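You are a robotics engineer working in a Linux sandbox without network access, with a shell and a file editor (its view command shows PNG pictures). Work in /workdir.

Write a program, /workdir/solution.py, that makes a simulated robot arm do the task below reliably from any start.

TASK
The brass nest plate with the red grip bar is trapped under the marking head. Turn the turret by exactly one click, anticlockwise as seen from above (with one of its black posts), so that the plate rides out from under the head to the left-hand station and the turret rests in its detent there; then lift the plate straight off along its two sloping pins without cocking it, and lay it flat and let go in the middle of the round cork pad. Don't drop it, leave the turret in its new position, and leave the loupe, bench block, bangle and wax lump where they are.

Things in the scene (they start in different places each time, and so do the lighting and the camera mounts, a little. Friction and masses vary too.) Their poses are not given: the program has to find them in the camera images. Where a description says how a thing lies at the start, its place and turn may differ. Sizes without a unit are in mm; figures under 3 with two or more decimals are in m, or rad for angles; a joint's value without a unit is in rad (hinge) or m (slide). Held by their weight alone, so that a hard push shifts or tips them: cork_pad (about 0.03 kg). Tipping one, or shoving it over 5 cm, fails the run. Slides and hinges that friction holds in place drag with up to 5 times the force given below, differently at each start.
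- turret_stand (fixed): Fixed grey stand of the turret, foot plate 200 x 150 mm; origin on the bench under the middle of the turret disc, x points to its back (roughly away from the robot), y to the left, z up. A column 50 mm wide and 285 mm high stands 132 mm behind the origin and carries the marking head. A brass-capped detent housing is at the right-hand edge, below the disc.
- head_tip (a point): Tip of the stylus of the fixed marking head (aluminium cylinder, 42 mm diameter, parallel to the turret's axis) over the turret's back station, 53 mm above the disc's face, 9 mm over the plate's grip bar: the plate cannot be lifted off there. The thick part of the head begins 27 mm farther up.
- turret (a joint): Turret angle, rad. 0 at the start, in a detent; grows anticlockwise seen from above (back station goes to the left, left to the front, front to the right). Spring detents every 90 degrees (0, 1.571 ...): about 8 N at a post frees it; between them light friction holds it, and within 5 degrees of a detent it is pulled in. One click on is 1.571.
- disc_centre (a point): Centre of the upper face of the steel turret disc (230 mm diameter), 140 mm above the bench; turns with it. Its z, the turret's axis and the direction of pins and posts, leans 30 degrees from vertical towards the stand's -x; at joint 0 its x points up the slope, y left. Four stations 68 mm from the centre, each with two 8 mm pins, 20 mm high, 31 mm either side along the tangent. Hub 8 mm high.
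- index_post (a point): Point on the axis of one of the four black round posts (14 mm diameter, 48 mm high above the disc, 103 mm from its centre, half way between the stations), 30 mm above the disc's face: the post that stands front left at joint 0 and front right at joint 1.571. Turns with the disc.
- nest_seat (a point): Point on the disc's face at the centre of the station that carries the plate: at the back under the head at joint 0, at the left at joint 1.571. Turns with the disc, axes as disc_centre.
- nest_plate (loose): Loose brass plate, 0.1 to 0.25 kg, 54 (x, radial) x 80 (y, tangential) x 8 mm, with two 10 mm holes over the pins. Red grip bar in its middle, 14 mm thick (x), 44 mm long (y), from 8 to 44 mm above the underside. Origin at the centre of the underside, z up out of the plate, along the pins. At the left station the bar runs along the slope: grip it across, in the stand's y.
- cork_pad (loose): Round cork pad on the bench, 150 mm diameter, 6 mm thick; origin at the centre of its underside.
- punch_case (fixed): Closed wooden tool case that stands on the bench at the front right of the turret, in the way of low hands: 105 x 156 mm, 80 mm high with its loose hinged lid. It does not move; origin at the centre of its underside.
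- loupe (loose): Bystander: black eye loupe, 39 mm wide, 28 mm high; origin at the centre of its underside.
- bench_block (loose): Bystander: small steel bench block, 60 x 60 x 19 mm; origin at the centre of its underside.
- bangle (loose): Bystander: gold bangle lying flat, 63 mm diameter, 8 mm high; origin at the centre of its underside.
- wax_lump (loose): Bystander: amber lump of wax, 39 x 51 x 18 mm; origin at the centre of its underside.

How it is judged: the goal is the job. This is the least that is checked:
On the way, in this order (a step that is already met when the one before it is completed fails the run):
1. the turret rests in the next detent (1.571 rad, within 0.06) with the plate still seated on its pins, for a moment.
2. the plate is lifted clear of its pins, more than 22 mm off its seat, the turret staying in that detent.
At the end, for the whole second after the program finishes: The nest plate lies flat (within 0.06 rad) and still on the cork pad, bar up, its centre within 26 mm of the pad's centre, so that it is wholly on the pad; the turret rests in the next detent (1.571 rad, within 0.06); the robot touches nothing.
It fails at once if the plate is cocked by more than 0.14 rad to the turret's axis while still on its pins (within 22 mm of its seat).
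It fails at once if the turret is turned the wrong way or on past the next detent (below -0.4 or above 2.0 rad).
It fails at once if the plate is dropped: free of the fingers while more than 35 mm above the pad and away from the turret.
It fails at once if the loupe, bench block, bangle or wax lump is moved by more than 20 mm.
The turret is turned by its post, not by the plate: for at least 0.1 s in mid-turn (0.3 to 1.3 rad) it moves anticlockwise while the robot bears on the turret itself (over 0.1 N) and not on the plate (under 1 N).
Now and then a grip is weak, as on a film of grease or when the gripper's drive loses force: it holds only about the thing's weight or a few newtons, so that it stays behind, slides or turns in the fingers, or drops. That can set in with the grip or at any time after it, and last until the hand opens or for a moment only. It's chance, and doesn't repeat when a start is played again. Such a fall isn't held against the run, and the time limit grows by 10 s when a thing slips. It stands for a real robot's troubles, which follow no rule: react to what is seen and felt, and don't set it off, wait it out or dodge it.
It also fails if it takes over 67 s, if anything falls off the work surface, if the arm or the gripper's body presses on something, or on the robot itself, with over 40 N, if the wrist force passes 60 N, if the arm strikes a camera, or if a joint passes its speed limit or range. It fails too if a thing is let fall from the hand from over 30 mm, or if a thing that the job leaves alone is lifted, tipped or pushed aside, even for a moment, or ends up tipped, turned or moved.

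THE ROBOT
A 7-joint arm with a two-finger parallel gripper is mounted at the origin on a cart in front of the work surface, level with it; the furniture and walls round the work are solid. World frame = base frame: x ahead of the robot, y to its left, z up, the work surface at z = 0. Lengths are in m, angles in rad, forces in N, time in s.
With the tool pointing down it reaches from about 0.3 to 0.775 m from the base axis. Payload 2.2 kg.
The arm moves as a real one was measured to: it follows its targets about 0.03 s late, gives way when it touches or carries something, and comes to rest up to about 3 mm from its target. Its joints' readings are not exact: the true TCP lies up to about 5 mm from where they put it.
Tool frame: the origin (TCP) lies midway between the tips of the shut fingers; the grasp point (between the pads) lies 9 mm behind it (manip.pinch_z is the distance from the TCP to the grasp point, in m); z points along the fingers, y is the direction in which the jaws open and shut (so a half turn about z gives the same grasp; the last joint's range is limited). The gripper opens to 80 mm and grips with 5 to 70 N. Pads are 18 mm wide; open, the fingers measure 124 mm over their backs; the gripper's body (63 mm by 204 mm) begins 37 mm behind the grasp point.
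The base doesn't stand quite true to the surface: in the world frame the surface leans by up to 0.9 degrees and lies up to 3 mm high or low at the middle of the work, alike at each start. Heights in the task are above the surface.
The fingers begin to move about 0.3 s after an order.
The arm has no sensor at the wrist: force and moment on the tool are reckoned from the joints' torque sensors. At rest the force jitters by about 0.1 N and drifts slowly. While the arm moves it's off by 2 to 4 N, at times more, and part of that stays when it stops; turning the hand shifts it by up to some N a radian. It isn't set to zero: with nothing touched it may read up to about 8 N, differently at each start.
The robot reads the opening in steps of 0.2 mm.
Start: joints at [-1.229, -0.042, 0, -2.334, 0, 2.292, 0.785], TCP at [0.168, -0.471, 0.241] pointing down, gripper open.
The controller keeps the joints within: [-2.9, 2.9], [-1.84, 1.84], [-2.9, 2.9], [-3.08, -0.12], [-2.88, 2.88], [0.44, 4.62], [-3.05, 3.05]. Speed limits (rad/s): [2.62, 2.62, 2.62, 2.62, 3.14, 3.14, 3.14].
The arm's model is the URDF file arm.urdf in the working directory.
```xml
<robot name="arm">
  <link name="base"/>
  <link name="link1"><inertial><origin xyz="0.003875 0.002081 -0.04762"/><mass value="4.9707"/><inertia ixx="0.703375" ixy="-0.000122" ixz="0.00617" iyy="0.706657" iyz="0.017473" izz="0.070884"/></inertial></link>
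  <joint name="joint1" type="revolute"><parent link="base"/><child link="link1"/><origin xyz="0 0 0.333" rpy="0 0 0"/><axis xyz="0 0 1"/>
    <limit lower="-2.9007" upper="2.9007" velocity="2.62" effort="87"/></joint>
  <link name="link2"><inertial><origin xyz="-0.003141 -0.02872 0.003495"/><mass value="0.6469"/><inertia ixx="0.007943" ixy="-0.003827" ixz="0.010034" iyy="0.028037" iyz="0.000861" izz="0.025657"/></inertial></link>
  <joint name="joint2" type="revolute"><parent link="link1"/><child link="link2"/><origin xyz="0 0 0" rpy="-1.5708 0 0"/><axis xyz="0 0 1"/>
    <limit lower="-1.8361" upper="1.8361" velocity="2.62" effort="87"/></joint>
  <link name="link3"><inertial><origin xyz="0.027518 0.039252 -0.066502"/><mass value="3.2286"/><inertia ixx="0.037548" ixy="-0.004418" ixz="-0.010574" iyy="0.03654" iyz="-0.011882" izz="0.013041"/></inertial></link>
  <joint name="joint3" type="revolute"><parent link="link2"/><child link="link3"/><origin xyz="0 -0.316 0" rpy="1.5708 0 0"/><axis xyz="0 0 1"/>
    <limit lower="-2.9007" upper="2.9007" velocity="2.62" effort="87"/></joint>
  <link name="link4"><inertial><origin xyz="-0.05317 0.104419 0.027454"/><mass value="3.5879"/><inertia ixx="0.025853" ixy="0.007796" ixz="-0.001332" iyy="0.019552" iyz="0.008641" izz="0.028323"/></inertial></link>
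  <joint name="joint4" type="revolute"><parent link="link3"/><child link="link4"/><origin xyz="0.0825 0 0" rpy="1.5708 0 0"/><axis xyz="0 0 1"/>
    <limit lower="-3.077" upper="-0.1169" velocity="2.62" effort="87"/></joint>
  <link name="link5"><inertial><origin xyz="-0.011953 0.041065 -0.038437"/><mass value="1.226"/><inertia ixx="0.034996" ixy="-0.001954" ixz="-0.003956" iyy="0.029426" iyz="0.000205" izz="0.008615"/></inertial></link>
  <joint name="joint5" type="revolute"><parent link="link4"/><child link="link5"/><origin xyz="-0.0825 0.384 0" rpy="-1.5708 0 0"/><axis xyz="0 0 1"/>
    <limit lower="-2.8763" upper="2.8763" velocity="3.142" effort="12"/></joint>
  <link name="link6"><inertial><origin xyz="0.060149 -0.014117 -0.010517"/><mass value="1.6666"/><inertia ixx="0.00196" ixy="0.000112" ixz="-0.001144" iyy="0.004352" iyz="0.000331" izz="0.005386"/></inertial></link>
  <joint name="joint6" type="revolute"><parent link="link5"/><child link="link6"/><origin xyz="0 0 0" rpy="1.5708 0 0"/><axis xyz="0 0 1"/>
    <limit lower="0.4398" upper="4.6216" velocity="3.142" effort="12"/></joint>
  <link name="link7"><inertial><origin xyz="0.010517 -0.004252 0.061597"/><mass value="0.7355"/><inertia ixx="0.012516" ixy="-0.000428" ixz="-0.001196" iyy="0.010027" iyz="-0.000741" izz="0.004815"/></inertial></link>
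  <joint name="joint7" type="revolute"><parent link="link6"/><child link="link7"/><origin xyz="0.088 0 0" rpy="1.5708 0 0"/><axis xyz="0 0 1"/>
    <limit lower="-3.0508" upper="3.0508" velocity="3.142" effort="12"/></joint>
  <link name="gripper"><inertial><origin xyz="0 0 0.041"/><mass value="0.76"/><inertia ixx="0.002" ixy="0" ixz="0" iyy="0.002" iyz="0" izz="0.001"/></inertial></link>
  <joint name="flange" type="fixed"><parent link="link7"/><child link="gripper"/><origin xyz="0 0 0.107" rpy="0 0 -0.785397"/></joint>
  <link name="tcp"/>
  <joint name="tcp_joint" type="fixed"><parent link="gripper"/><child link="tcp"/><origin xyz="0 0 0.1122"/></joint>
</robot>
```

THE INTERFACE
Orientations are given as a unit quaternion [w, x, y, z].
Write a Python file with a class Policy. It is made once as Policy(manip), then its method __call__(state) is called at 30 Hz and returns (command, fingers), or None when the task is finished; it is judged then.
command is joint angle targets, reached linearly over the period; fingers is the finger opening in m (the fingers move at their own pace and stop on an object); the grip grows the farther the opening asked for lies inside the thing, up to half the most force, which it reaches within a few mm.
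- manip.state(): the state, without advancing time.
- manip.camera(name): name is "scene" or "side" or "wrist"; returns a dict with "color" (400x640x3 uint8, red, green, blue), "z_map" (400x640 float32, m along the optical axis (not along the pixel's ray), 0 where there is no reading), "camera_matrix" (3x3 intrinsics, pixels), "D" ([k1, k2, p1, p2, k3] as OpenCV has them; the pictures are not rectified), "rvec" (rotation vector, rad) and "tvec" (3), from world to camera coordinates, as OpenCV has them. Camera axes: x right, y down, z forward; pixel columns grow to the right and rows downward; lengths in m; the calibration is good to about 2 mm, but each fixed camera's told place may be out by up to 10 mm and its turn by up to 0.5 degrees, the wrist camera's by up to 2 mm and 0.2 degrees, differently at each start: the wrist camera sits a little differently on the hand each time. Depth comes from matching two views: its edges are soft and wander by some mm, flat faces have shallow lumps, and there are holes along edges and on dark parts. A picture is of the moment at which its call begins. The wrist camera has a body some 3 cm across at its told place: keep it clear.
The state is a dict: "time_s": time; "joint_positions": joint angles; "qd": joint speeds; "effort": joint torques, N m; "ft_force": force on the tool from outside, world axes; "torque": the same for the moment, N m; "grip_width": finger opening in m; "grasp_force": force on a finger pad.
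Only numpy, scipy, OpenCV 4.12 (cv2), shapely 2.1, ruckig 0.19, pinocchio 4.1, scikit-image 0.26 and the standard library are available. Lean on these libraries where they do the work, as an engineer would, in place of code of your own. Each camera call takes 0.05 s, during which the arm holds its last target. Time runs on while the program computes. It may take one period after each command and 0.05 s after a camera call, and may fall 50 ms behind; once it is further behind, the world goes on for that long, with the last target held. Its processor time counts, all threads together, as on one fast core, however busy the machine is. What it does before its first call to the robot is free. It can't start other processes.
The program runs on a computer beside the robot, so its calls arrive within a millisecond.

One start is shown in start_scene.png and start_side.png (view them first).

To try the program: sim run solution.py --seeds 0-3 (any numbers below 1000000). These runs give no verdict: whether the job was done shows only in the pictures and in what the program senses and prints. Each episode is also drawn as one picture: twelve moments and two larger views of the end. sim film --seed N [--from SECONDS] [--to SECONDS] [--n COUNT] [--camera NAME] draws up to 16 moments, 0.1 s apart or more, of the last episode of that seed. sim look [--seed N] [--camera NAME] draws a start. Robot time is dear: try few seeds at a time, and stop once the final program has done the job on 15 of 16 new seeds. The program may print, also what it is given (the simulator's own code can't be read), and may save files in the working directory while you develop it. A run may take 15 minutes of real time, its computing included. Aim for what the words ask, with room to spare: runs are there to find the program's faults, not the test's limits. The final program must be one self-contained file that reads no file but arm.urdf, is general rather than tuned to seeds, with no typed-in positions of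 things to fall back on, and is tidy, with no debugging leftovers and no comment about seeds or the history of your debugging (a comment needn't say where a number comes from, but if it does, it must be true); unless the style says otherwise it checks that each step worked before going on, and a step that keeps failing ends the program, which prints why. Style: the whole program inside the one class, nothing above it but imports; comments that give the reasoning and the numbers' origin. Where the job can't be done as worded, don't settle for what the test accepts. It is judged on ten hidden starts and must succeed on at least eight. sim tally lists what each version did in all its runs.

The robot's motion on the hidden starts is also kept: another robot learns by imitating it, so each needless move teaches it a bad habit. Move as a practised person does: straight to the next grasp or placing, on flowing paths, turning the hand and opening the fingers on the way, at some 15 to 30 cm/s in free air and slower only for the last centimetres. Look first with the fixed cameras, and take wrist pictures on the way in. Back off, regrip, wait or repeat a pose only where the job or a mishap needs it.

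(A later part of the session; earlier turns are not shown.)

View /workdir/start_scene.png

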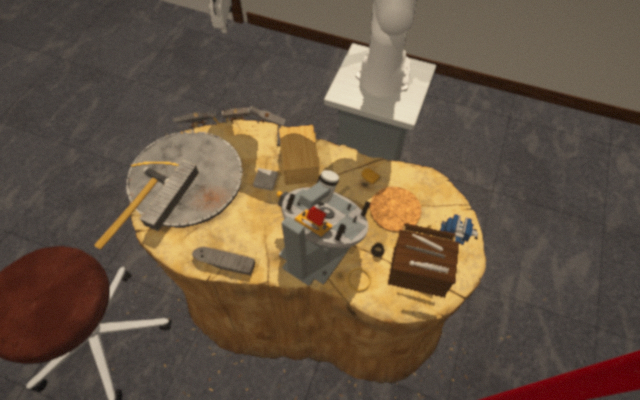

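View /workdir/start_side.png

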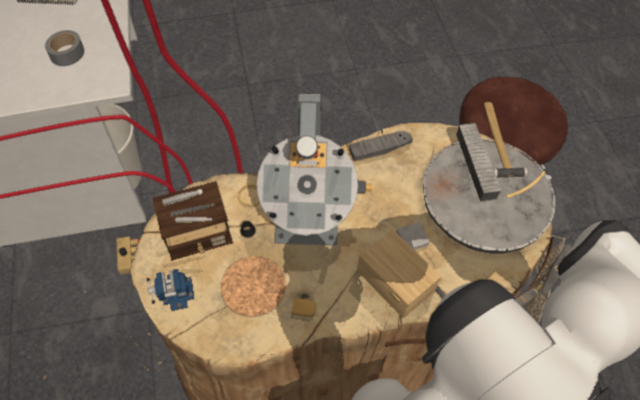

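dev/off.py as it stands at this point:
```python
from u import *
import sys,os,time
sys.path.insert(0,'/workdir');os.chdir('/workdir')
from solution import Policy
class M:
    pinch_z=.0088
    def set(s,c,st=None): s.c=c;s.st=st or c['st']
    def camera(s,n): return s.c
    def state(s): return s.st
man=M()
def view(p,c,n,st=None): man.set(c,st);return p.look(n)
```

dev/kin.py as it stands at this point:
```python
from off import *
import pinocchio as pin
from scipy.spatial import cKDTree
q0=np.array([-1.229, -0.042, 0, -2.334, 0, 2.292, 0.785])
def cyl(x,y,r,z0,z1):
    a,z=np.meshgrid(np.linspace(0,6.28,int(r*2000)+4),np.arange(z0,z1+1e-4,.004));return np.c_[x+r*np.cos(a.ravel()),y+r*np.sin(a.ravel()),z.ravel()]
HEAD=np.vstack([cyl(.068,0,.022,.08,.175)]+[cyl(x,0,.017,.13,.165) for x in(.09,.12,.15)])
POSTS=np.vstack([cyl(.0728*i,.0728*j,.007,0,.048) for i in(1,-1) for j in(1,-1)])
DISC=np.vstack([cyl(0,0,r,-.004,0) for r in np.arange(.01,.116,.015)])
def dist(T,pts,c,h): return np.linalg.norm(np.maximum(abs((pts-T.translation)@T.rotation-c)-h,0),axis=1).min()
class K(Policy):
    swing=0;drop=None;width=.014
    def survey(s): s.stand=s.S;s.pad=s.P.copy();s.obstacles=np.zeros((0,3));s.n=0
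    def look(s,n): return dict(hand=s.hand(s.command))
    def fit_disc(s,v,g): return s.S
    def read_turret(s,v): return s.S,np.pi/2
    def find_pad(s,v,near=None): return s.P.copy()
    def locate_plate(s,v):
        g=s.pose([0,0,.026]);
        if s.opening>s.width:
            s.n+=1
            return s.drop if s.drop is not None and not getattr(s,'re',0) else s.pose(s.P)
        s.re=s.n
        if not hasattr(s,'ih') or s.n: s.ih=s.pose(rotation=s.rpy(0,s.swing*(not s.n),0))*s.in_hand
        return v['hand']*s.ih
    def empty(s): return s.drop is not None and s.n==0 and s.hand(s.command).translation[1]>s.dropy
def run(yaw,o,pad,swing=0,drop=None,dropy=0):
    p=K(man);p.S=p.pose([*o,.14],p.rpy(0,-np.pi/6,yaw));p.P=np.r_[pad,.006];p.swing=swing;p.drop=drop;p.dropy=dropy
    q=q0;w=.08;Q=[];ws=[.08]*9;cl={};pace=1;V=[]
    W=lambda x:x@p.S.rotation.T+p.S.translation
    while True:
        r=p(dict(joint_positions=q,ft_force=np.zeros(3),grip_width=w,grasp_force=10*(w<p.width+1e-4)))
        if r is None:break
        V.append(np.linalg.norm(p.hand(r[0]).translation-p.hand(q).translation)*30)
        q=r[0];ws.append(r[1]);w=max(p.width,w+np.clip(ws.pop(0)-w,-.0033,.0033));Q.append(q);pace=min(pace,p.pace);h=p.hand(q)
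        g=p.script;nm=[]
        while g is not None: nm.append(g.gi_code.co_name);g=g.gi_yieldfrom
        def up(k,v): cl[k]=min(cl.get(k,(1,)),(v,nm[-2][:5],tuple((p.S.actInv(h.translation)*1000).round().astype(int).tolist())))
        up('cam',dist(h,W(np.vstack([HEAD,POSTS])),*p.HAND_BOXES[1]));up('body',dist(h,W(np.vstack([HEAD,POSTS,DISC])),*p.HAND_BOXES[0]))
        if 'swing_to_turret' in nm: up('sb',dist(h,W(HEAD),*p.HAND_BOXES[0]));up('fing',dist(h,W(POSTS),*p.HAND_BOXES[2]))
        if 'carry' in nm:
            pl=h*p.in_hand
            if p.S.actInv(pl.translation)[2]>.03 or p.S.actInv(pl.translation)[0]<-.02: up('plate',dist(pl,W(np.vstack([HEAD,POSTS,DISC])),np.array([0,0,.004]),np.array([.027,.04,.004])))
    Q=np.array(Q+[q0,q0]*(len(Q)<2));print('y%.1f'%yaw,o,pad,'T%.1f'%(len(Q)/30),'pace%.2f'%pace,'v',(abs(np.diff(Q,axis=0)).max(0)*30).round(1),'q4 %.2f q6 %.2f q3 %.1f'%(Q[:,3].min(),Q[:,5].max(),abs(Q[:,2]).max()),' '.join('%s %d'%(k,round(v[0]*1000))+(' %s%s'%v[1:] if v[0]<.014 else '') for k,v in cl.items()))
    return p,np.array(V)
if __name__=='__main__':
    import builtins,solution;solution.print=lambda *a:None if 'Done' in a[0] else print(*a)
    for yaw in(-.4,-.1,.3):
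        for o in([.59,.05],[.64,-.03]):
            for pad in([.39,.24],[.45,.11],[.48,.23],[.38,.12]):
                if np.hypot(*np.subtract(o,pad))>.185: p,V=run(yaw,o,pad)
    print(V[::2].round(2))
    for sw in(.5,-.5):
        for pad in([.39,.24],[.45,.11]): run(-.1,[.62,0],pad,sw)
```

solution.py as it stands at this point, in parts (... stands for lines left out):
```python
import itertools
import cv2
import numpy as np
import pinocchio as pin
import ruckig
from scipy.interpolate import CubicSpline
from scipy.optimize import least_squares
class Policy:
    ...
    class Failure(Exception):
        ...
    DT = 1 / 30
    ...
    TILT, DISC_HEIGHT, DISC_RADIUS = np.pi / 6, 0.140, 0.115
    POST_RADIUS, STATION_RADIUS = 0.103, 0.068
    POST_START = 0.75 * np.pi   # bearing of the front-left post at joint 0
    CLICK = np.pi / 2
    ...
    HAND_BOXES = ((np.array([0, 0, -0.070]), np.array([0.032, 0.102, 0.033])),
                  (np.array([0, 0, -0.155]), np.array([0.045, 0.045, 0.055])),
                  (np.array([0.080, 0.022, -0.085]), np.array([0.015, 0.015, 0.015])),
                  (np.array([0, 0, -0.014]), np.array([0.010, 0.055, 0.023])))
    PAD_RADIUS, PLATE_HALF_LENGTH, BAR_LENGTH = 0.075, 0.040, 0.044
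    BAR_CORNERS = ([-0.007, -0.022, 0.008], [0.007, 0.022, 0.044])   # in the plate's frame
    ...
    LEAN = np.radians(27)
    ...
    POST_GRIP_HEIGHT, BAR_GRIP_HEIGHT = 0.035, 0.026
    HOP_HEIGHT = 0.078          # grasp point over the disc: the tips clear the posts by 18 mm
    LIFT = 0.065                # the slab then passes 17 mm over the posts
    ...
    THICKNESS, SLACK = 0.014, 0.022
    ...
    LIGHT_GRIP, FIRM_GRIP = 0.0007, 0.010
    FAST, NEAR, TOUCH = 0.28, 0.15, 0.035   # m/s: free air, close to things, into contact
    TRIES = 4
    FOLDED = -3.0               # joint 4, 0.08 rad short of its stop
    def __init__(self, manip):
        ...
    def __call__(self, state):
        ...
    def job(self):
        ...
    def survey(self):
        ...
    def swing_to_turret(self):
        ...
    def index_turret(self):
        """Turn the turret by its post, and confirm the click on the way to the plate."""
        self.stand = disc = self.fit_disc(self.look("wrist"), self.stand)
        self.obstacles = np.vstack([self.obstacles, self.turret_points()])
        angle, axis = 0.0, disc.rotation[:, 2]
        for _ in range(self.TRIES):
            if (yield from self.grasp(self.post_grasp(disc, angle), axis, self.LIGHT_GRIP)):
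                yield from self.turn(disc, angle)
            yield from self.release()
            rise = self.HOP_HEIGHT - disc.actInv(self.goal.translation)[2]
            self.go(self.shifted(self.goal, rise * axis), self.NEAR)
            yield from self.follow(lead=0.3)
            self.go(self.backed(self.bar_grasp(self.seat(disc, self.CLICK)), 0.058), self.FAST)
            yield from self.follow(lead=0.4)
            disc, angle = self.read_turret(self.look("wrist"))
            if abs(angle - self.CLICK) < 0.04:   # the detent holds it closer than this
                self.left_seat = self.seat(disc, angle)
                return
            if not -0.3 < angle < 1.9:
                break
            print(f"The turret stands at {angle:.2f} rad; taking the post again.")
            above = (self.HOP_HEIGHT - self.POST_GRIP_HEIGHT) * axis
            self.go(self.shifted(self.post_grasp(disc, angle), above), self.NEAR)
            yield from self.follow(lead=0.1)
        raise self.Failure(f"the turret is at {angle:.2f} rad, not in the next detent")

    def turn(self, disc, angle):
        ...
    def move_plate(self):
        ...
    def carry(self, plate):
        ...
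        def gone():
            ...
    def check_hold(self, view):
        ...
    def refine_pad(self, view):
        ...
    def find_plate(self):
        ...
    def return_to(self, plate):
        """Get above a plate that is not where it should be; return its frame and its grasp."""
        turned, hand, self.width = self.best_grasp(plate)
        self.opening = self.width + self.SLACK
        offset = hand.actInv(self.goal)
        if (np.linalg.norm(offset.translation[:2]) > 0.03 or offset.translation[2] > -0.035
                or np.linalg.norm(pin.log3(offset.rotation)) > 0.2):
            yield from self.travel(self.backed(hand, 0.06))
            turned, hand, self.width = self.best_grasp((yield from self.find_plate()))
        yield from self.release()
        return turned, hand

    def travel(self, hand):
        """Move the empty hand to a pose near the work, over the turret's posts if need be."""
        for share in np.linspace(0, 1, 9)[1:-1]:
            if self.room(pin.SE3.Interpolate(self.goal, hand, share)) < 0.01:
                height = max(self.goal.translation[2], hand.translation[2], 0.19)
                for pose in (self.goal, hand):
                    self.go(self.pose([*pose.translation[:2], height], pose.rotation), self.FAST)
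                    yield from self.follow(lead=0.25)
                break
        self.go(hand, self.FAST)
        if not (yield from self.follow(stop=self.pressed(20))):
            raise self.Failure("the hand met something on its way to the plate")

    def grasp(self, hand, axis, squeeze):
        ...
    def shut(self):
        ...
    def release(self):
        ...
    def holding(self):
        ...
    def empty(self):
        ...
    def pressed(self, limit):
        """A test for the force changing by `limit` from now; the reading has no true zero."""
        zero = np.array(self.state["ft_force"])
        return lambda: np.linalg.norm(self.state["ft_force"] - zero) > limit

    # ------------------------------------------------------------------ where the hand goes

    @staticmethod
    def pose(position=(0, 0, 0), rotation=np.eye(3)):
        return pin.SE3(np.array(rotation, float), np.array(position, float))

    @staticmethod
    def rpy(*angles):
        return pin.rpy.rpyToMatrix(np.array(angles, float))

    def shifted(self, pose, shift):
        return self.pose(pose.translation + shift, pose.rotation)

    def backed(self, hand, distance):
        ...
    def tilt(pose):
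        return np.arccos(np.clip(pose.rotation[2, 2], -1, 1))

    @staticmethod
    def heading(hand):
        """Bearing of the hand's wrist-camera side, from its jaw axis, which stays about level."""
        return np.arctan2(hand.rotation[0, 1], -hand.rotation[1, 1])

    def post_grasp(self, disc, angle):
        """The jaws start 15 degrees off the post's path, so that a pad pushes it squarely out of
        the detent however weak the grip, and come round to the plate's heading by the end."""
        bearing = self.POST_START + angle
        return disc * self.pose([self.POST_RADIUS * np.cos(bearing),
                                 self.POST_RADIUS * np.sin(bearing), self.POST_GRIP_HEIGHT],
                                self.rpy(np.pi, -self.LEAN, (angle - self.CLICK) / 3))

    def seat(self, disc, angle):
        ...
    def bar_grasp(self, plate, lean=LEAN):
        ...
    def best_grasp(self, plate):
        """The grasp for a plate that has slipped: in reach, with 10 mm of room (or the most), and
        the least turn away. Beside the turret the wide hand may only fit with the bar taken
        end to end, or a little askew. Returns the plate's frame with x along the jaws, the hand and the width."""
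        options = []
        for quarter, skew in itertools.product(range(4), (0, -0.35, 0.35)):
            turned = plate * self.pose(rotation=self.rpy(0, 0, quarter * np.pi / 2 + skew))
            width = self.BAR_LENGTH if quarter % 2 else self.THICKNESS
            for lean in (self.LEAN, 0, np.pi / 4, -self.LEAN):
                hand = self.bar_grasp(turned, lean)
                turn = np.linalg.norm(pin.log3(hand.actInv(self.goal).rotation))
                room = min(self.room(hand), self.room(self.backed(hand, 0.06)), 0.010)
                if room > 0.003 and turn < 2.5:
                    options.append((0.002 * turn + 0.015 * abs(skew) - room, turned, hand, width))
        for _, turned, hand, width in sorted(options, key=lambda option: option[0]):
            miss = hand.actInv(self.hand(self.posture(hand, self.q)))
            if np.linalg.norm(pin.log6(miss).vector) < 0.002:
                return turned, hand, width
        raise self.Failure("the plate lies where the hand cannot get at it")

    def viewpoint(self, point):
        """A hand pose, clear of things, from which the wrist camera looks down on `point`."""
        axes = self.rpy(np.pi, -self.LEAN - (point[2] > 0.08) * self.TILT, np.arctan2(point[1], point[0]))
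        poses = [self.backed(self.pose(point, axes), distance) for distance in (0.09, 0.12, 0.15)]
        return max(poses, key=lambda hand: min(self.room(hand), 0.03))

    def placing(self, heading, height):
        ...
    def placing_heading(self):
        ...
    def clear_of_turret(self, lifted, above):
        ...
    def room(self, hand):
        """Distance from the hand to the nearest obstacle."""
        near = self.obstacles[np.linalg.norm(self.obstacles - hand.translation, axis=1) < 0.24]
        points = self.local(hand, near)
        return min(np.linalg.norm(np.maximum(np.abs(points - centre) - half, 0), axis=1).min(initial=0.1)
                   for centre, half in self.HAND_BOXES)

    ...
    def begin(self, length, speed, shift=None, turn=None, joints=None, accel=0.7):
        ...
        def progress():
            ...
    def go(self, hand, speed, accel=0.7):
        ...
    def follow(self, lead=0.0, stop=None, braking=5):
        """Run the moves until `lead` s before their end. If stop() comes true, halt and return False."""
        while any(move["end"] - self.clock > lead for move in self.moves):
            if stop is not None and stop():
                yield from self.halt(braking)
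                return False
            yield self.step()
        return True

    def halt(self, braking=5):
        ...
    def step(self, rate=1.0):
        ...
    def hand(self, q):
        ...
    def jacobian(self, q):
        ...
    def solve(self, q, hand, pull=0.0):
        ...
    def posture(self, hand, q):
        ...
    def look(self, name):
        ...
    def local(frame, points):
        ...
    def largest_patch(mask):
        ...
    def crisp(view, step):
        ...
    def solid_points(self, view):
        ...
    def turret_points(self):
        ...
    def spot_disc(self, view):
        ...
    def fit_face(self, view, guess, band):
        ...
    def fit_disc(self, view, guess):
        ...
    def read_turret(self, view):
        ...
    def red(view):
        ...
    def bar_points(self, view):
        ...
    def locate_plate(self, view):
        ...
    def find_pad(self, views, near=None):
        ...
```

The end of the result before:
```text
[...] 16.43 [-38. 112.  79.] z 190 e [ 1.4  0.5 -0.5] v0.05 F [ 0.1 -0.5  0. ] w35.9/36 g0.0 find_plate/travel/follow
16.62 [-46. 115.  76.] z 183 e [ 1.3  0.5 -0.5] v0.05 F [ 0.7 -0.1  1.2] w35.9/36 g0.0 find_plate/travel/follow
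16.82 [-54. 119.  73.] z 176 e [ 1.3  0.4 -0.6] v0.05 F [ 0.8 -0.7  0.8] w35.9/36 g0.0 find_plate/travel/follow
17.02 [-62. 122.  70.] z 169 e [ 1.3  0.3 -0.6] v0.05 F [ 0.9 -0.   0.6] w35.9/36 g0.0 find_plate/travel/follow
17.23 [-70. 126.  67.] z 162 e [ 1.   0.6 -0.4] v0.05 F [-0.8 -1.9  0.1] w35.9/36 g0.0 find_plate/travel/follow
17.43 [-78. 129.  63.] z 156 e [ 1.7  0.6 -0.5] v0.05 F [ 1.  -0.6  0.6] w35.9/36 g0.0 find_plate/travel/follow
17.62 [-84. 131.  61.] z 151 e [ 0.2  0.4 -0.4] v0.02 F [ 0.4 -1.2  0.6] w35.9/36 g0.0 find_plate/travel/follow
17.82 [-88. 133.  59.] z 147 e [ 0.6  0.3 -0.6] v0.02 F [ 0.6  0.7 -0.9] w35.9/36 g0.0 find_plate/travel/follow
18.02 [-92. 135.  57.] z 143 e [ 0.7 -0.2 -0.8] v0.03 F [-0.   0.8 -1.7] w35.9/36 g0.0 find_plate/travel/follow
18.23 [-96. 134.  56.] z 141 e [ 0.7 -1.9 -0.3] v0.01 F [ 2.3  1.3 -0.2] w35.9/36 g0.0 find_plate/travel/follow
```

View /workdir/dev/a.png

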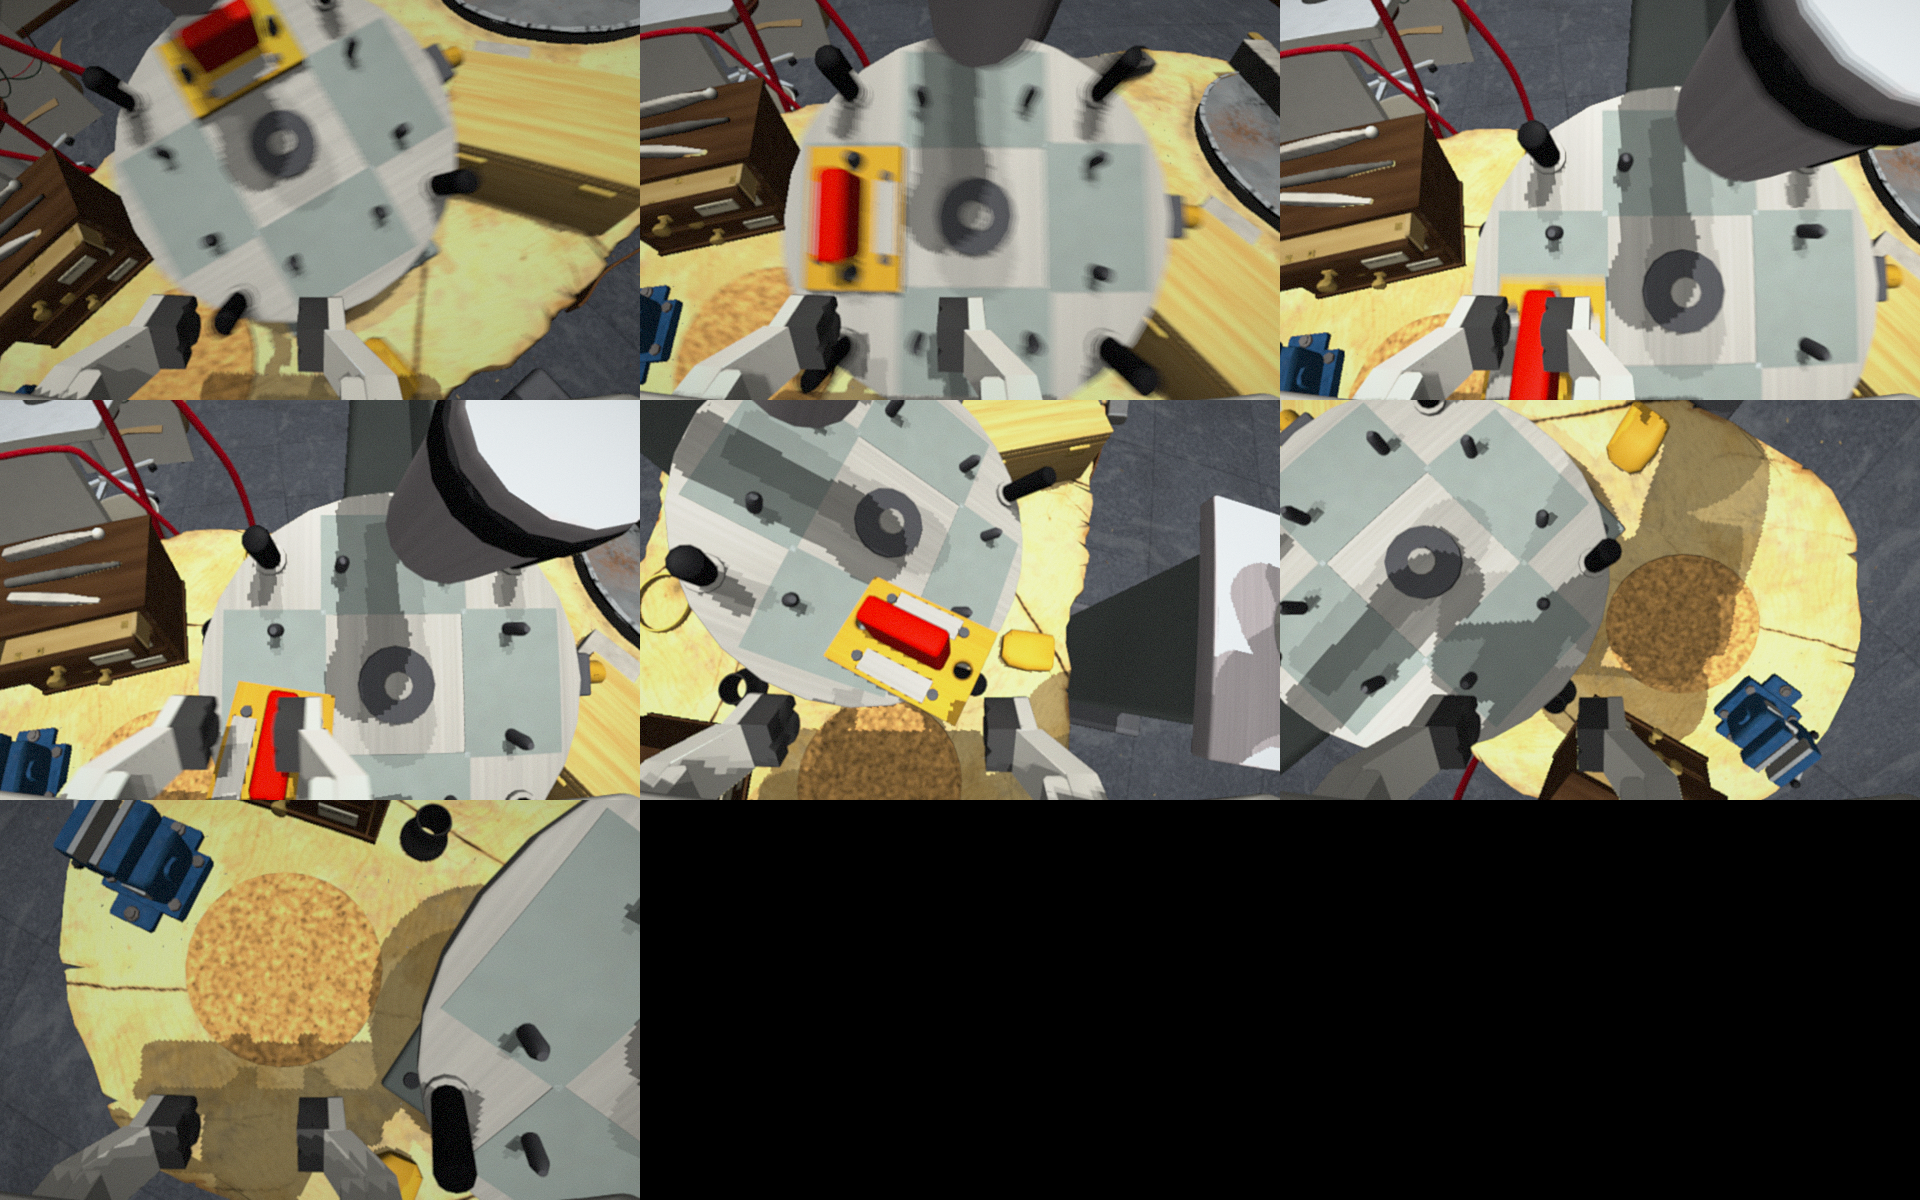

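```bash
cd /workdir; python - <<'E'
s=open('solution.py').read()
def one(a,b):
    global s
    assert s.count(a)==1,a
    s=s.replace(a,b)
def rep(a,b,new):
    global s
    i=s.index(a);j=s.index(b,i);s=s[:i]+new+s[j:]
rep("        turned, hand, self.width = self.best_grasp(plate)","    def travel","""        for _ in range(self.TRIES):
            turned, hand, self.width = self.best_grasp(plate)
            self.opening = self.width + self.SLACK
            offset = hand.actInv(self.goal)
            if (np.linalg.norm(offset.translation[:2]) < 0.03 and offset.translation[2] < -0.035
                    and np.linalg.norm(pin.log3(offset.rotation)) < 0.2):
                yield from self.release()
                return turned, hand
            yield from self.travel(self.backed(hand, 0.06))
            plate = yield from self.find_plate()
        raise self.Failure("the hand cannot be lined up with the fallen plate")

""")
rep("    @staticmethod\n    def heading","    def post_grasp","")
rep('        """The grasp for a plate that has slipped: in','        options = []','''        """The grasp for a plate that has slipped: in reach, with room, and the least turn away.

        Beside the turret the wide hand may only fit with the bar taken end to end, or a little
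        askew. Returns the plate's frame with x along the jaws, the hand and the width gripped.
        """
''')
one("0.06)), 0.010)","0.06)), 0.008)")
one("(0.002 * turn + 0.015 * abs(skew) - room,","(0.004 * turn + 0.015 * abs(skew) - room,")
one('''        axes = self.rpy(np.pi, -self.LEAN - (point[2] > 0.08) * self.TILT, np.arctan2(point[1], point[0]))
''','''        lean = self.LEAN + (self.TILT if point[2] > 0.08 else 0)   # so high, it lies on the disc
        axes = self.rpy(np.pi, -lean, np.arctan2(point[1], point[0]))
''')
one('''        return min(np.linalg.norm(np.maximum(np.abs(points - centre) - half, 0), axis=1).min(initial=0.1)
                   for centre, half in self.HAND_BOXES)''','''        outside = [np.maximum(np.abs(points - centre) - half, 0) for centre, half in self.HAND_BOXES]
        return np.linalg.norm(outside, axis=2).min(initial=0.1)''')
one('"""Run the moves until `lead` s before their end. If stop() comes true, halt and return False."""','"""Run the moves until `lead` s before their end; False if stop() halted them."""')
open('solution.py','w').write(s)
E
cat > dev/t9.py <<'E'
from off import *
import pinocchio as pin
log,pics,info=pickle.load(open('dev/log/1799215459139714320.pkl','rb'));p=Policy(man);p.look0=p.look
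vs=[view(p,c,c['name']) for c in pics[:2]];it=iter(vs);p.look=lambda n:next(it);p.survey();p.look=p.look0
p.stand=info['stand'];print(p.stand.translation);p.obstacles=np.vstack([p.obstacles,p.turret_points()]);c=pics[5]
pl=p.locate_plate(view(p,c,'wrist'));p.q=c['st']['joint_positions'];p.goal=p.hand(p.q)
for k in range(4): print([(round(1000*min(p.room(h),p.room(p.backed(h,.06)))),round(np.linalg.norm(pin.log6(h.actInv(p.hand(p.posture(h,p.q)))).vector),4)) for h in [p.bar_grasp(pl*p.pose(rotation=p.rpy(0,0,k*np.pi/2)),l) for l in(p.LEAN,0,.785,-p.LEAN)]])
t,h,w=p.best_grasp(pl);print(w,pin.log3(h.actInv(p.goal).rotation))
E
python dev/t9.py
cat > dev/sv.py <<'E'

_B=Policy
class Policy(_B):
    def job(s):
        s.survey(); print('LAY',*s.stand.translation[:2].round(3),round(pin.rpy.matrixToRpy(s.stand.rotation)[2],2),*s.pad[:2].round(3))
        return
        yield
E
cat solution.py dev/sv.py > dev/survey.py; sim run dev/survey.py --seeds 100-139 > dev/lay.txt; grep -c LAY dev/lay.txt; grep -i stopped dev/lay.txt; grep LAY dev/lay.txt | sort -k2 -n
```

```text
[0.495  0.0561 0.139 ]
[(0, np.float64(0.118)), (0, np.float64(0.0)), (0, np.float64(0.6524)), (5, np.float64(0.0))]
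[(0, np.float64(0.0)), (0, np.float64(0.0)), (0, np.float64(0.0673)), (0, np.float64(0.0))]
[(0, np.float64(0.0)), (0, np.float64(0.0)), (0, np.float64(0.0)), (0, np.float64(0.0498))]
[(0, np.float64(0.0)), (0, np.float64(0.0)), (0, np.float64(0.0)), (0, np.float64(0.0))]
0.044 [ 0.9156  0.3646 -0.8002]
40
    LAY 0.56 0.039 -0.29 0.432 0.218
    LAY 0.568 0.039 0.04 0.413 0.208
    LAY 0.57 0.037 -0.24 0.448 0.228
    LAY 0.579 0.02 -0.07 0.442 0.202
    LAY 0.579 0.037 0.16 0.413 0.228
    LAY 0.587 0.016 0.06 0.422 0.202
    LAY 0.592 -0.004 0.19 0.468 0.188
    LAY 0.592 0.041 -0.19 0.403 0.222
    LAY 0.596 0.03 -0.22 0.442 0.198
    LAY 0.601 0.019 -0.24 0.428 0.178
    LAY 0.602 -0.019 0.2 0.452 0.232
    LAY 0.602 0.047 0.05 0.422 0.232
    LAY 0.603 -0.02 0.14 0.418 0.162
    LAY 0.605 -0.012 -0.06 0.448 0.188
    LAY 0.606 -0.035 0.09 0.468 0.152
    LAY 0.606 0.003 -0.2 0.428 0.212
    LAY 0.606 0.005 -0.2 0.422 0.222
    LAY 0.607 -0.002 -0.13 0.418 0.112
    LAY 0.607 0.0 0.0 0.438 0.178
    LAY 0.608 0.007 -0.08 0.413 0.222
    LAY 0.609 -0.009 0.07 0.422 0.222
    LAY 0.609 0.036 -0.24 0.448 0.222
    LAY 0.612 -0.018 0.11 0.462 0.178
    LAY 0.614 -0.002 0.01 0.458 0.242
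    LAY 0.614 -0.017 0.14 0.438 0.142
    LAY 0.615 0.035 -0.13 0.472 0.202
    LAY 0.616 0.009 -0.23 0.438 0.212
    LAY 0.618 0.022 -0.17 0.462 0.242
    LAY 0.62 -0.004 -0.12 0.468 0.182
    LAY 0.621 -0.031 0.15 0.468 0.242
    LAY 0.622 -0.023 0.18 0.452 0.157
    LAY 0.624 -0.019 -0.07 0.428 0.222
    LAY 0.624 -0.027 -0.11 0.422 0.188
    LAY 0.625 -0.019 -0.01 0.458 0.242
    LAY 0.627 0.028 0.01 0.452 0.202
    LAY 0.631 -0.02 -0.06 0.428 0.178
    LAY 0.631 0.022 0.16 0.458 0.198
    LAY 0.634 0.013 -0.26 0.488 0.192
    LAY 0.639 -0.017 -0.08 0.397 0.152
    LAY 0.64 -0.004 0.02 0.393 0.182
```

```bash
cd /workdir; sed -i 's/HAND_BOXES\[2\]/HAND_BOXES[3]/;s/HAND_BOXES\[1\]/HAND_BOXES[2]/' dev/kin.py; cat > dev/kin4.py <<'E'
from kin import *
import solution;solution.print=lambda *a:None if 'Done' in a[0] else print(*a)
L=[list(map(float,l.split()[1:])) for l in open('dev/lay.txt') if 'LAY' in l]+[[.495,.056,-.15,.462,.237],[.48,.06,-.25,.45,.25],[.48,.08,0,.45,.26],[.5,.06,.15,.42,.25]]
for x,y,a,u,v in L: run(a,[x,y],[u,v])
E
python dev/kin4.py | sed 's/carry(0, 68, ..)//;s/v \[.*q4/q4/' | sort -k7 | awk '{print}' | cut -c1-150 | (head -3; echo; grep -v 'pace1.00'); python -m pyflakes solution.py 2>/dev/null; sim run solution.py --seeds 200-215
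```

```text
y-0.2 [0.48, 0.06] [0.45, 0.25] T6.9 pace0.38 q4 -3.05 q6 4.43 q3 0.3 cam 79 body 22 sb 22 fing 47
y0.1 [0.5, 0.06] [0.42, 0.25] T12.4 pace0.44 q4 -3.00 q6 4.52 q3 0.5 cam 13  body 17 sb 50 fing 36 plate 23
y0.0 [0.48, 0.08] [0.45, 0.26] T6.7 pace0.44 q4 -3.05 q6 4.51 q3 0.4 cam 76 body 22 sb 40 fing 35

Stopped: the path leaves the arm's reach
Stopped: the path leaves the arm's reach
seed 200: ran (13.39 s, 0.07 s of it while the program computed)
  peaks (forces smoothed over 0.04 s; joint_speed as a share of its limit): {'wrist_N': 10.89, 'joint_speed': 0.39}
  printed:
    Done: the turret is one click on and the plate lies on the pad.
seed 201: ran (13.38 s, 0.07 s of it while the program computed)
  peaks (forces smoothed over 0.04 s; joint_speed as a share of its limit): {'wrist_N': 11.86, 'joint_speed': 0.37}
  printed:
    Done: the turret is one click on and the plate lies on the pad.
seed 202: ran (13.28 s, 0.07 s of it while the program computed)
  peaks (forces smoothed over 0.04 s; joint_speed as a share of its limit): {'wrist_N': 9.57, 'joint_speed': 0.35}
  printed:
    Done: the turret is one click on and the plate lies on the pad.
seed 203: ran (13.41 s, 0.06 s of it while the program computed)
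  peaks (forces smoothed over 0.04 s; joint_speed as a share of its limit): {'wrist_N': 11.2, 'joint_speed': 0.36}
  printed:
    Done: the turret is one click on and the plate lies on the pad.
seed 204: ran (13.36 s, 0.07 s of it while the program computed)
  peaks (forces smoothed over 0.04 s; joint_speed as a share of its limit): {'wrist_N': 11.95, 'joint_speed': 0.36}
  printed:
    Done: the turret is one click on and the plate lies on the pad.
seed 205: ran (13.28 s, 0.07 s of it while the program computed)
  peaks (forces smoothed over 0.04 s; joint_speed as a share of its limit): {'wrist_N': 11.71, 'joint_speed': 0.38}
  printed:
    Done: the turret is one click on and the plate lies on the pad.
seed 206: ran (13.41 s, 0.06 s of it while the program computed)
  peaks (forces smoothed over 0.04 s; joint_speed as a share of its limit): {'wrist_N': 11.93, 'joint_speed': 0.37}
  printed:
    Done: the turret is one click on and the plate lies on the pad.
seed 207: ran (13.22 s, 0.07 s of it while the program computed)
  peaks (forces smoothed over 0.04 s; joint_speed as a share of its limit): {'wrist_N': 11.22, 'joint_speed': 0.35}
  printed:
    Done: the turret is one click on and the plate lies on the pad.
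seed 208: ran (13.21 s, 0.06 s of it while the program computed)
  peaks (forces smoothed over 0.04 s; joint_speed as a share of its limit): {'wrist_N': 11.76, 'joint_speed': 0.35}
  printed:
    Done: the turret is one click on and the plate lies on the pad.
seed 209: ran (13.51 s, 0.06 s of it while the program computed)
  peaks (forces smoothed over 0.04 s; joint_speed as a share of its limit): {'wrist_N': 13.14, 'joint_speed': 0.48}
  printed:
    Done: the turret is one click on and the plate lies on the pad.
seed 210: ran (15.4 s, 0.07 s of it while the program computed)
  peaks (forces smoothed over 0.04 s; joint_speed as a share of its limit): {'wrist_N': 9.4, 'joint_speed': 0.34}
  printed:
    The plate slipped out of the grip.
    Done: the turret is one click on and the plate lies on the pad.
seed 211: ran (13.27 s, 0.08 s of it while the program computed)
  peaks (forces smoothed over 0.04 s; joint_speed as a share of its limit): {'wrist_N': 12.69, 'joint_speed': 0.38}
  printed:
    Done: the turret is one click on and the plate lies on the pad.
seed 212: ran (13.07 s, 0.06 s of it while the program computed)
  peaks (forces smoothed over 0.04 s; joint_speed as a share of its limit): {'wrist_N': 12.04, 'joint_speed': 0.35}
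  printed:
    Done: the turret is one click on and the plate lies on the pad.
seed 213: ran (13.25 s, 0.07 s of it while the program computed)
  peaks (forces smoothed over 0.04 s; joint_speed as a share of its limit): {'wrist_N': 12.45, 'joint_speed': 0.36}
  printed:
    Done: the turret is one click on and the plate lies on the pad.
seed 214: ran (13.17 s, 0.06 s of it while the program computed)
  peaks (forces smoothed over 0.04 s; joint_speed as a share of its limit): {'wrist_N': 12.96, 'joint_speed': 0.54}
  printed:
    Done: the turret is one click on and the plate lies on the pad.
seed 215: ran (13.14 s, 0.06 s of it while the program computed)
  peaks (forces smoothed over 0.04 s; joint_speed as a share of its limit): {'wrist_N': 9.28, 'joint_speed': 0.34}
  printed:
    Done: the turret is one click on and the plate lies on the pad.
seed 200 drawn, picture: /workdir/pics/film_106_200.png
seed 201 drawn, picture: /workdir/pics/film_106_201.png
seed 202 drawn, picture: /workdir/pics/film_106_202.png
seed 203 drawn, picture: /workdir/pics/film_106_203.png
seed 204 drawn, picture: /workdir/pics/film_106_204.png
seed 205 drawn, picture: /workdir/pics/film_106_205.png
seed 206 drawn, picture: /workdir/pics/film_106_206.png
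seed 207 drawn, picture: /workdir/pics/film_106_207.png
seed 208 drawn, picture: /workdir/pics/film_106_208.png
seed 209 drawn, picture: /workdir/pics/film_106_209.png
seed 210 drawn, picture: /workdir/pics/film_106_210.png
seed 211 drawn, picture: /workdir/pics/film_106_211.png
seed 212 drawn, picture: /workdir/pics/film_106_212.png
seed 213 drawn, picture: /workdir/pics/film_106_213.png
seed 214 drawn, picture: /workdir/pics/film_106_214.png
seed 215 drawn, picture: /workdir/pics/film_106_215.png
16 run
```

```bash
cd /workdir; python - <<'E'
import cv2,numpy as np
t=[]
for s in range(200,216):
    im=cv2.imread(f'pics/film_106_{s}.png');a=im[750:1125,100:500];b=im[750:1050,680:1000]
    x=np.hstack([cv2.resize(a,(250,234)),cv2.resize(b,(250,234))]);cv2.putText(x,str(s),(3,16),0,.55,(255,255,255),2);t.append(x)
cv2.imwrite('dev/a.png',np.vstack([np.hstack(t[i:i+4]) for i in range(0,16,4)]))
E
sim film --seed 210 --from 7.9 --to 13.9 --n 16 --camera wrist; sim tally solution.py | tail -8; grep -n -i -E "seed|debug" solution.py
```

View /workdir/dev/a.png

```text
picture: /workdir/pics/part_2_210.png
version 8, dev/logged.py: 4 runs, on seeds 26-29; peak wrist force 13 N, highest fall 134 mm, largest shift of a thing to be left alone 3 mm
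version 9, dev/logged.py: 3 runs, on seeds 26,30-31; peak wrist force 13 N, highest fall 132 mm, largest shift of a thing to be left alone 0 mm
version 10, dev/logged.py: 3 runs, on seeds 32-34; peak wrist force 33 N, highest fall 121 mm, largest shift of a thing to be left alone 0 mm
version 11, dev/logged.py: 1 runs, on seeds 32; peak wrist force 17 N, highest fall 439 mm, largest shift of a thing to be left alone 7 mm
version 12, dev/logged.py: 1 runs, on seeds 34; peak wrist force 9 N, highest fall 47 mm, largest shift of a thing to be left alone 8 mm
version 13, dev/logged.py: 1 runs, on seeds 12; peak wrist force 13 N, highest fall 0 mm, largest shift of a thing to be left alone 0 mm
version 14, dev/survey.py: 40 runs, on seeds 100-139; peak wrist force 0 N, highest fall 0 mm, largest shift of a thing to be left alone 0 mm
version 15, solution.py as it stands: 16 runs, on seeds 200-215; peak wrist force 13 N, highest fall 0 mm, largest shift of a thing to be left alone 0 mm
```

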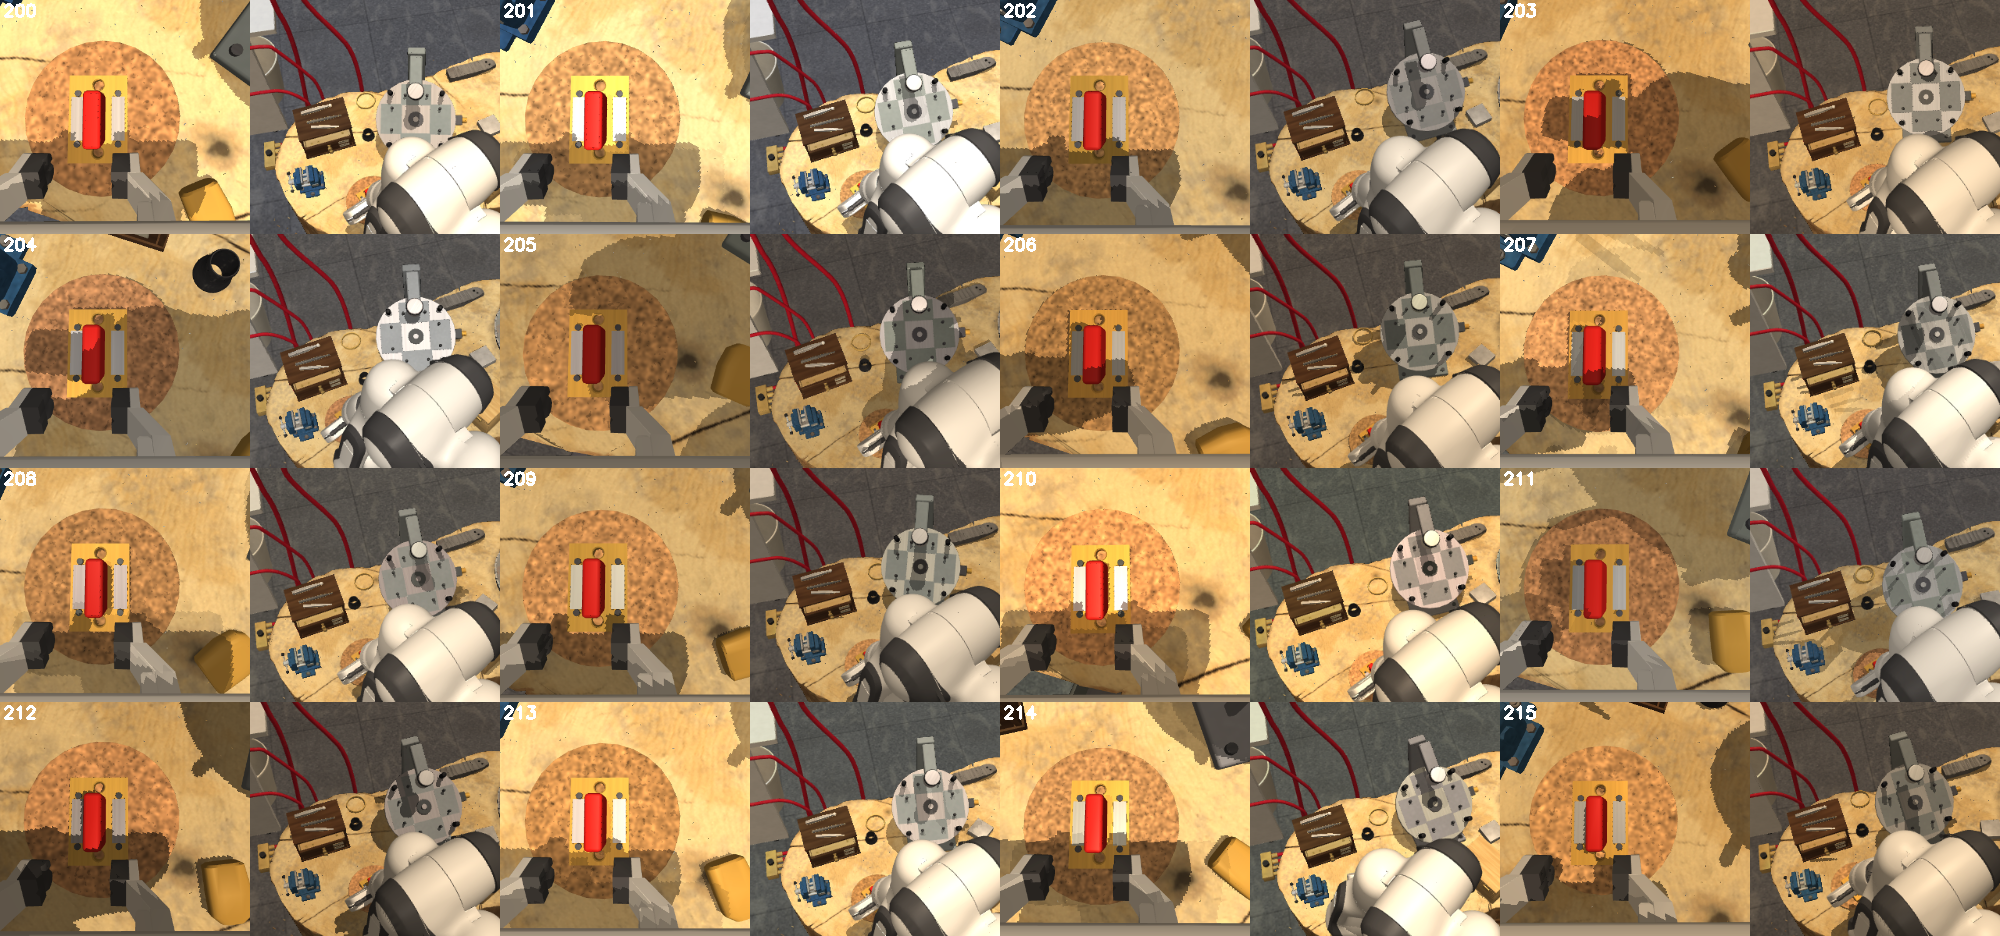

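View /workdir/pics/part_2_210.png

```bash
cd /workdir; sim tally
```

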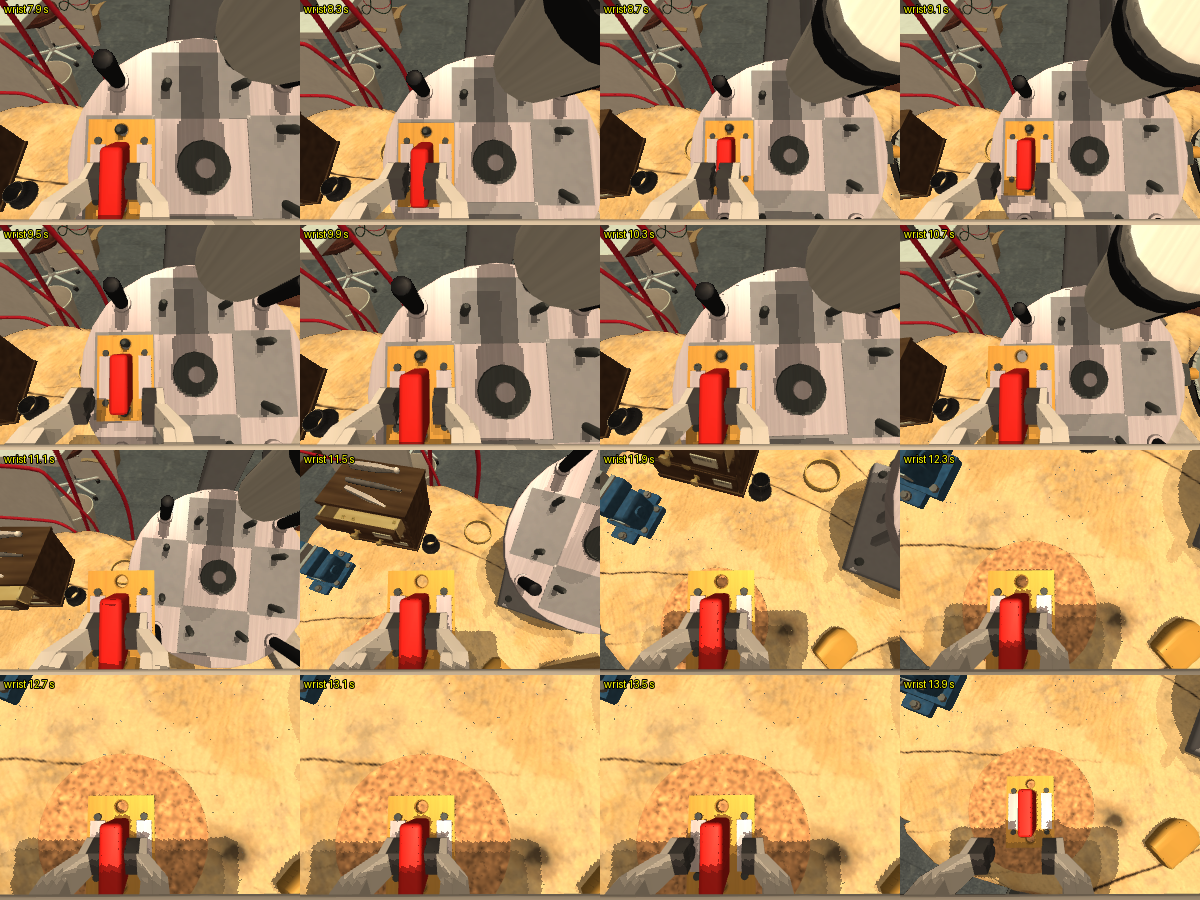

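```text
versions 1-3: 13 runs
version 4, dev/logged.py: 4 runs, on seeds 2-5; peak wrist force 11 N, highest fall 0 mm, largest shift of a thing to be left alone 0 mm
version 5, dev/logged.py: 12 runs, on seeds 6-17; peak wrist force 13 N, highest fall 0 mm, largest shift of a thing to be left alone 0 mm
version 6, dev/logged.py: 6 runs, on seeds 20-25; peak wrist force 13 N, highest fall 123 mm, largest shift of a thing to be left alone 0 mm
version 7, dev/logged.py: 2 runs, on seeds 20-21; peak wrist force 11 N, highest fall 564 mm, largest shift of a thing to be left alone 0 mm
version 8, dev/logged.py: 4 runs, on seeds 26-29; peak wrist force 13 N, highest fall 134 mm, largest shift of a thing to be left alone 3 mm
version 9, dev/logged.py: 3 runs, on seeds 26,30-31; peak wrist force 13 N, highest fall 132 mm, largest shift of a thing to be left alone 0 mm
version 10, dev/logged.py: 3 runs, on seeds 32-34; peak wrist force 33 N, highest fall 121 mm, largest shift of a thing to be left alone 0 mm
version 11, dev/logged.py: 1 runs, on seeds 32; peak wrist force 17 N, highest fall 439 mm, largest shift of a thing to be left alone 7 mm
version 12, dev/logged.py: 1 runs, on seeds 34; peak wrist force 9 N, highest fall 47 mm, largest shift of a thing to be left alone 8 mm
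version 13, dev/logged.py: 1 runs, on seeds 12; peak wrist force 13 N, highest fall 0 mm, largest shift of a thing to be left alone 0 mm
version 14, dev/survey.py: 40 runs, on seeds 100-139; peak wrist force 0 N, highest fall 0 mm, largest shift of a thing to be left alone 0 mm
version 15, solution.py as it stands: 16 runs, on seeds 200-215; peak wrist force 13 N, highest fall 0 mm, largest shift of a thing to be left alone 0 mm
```

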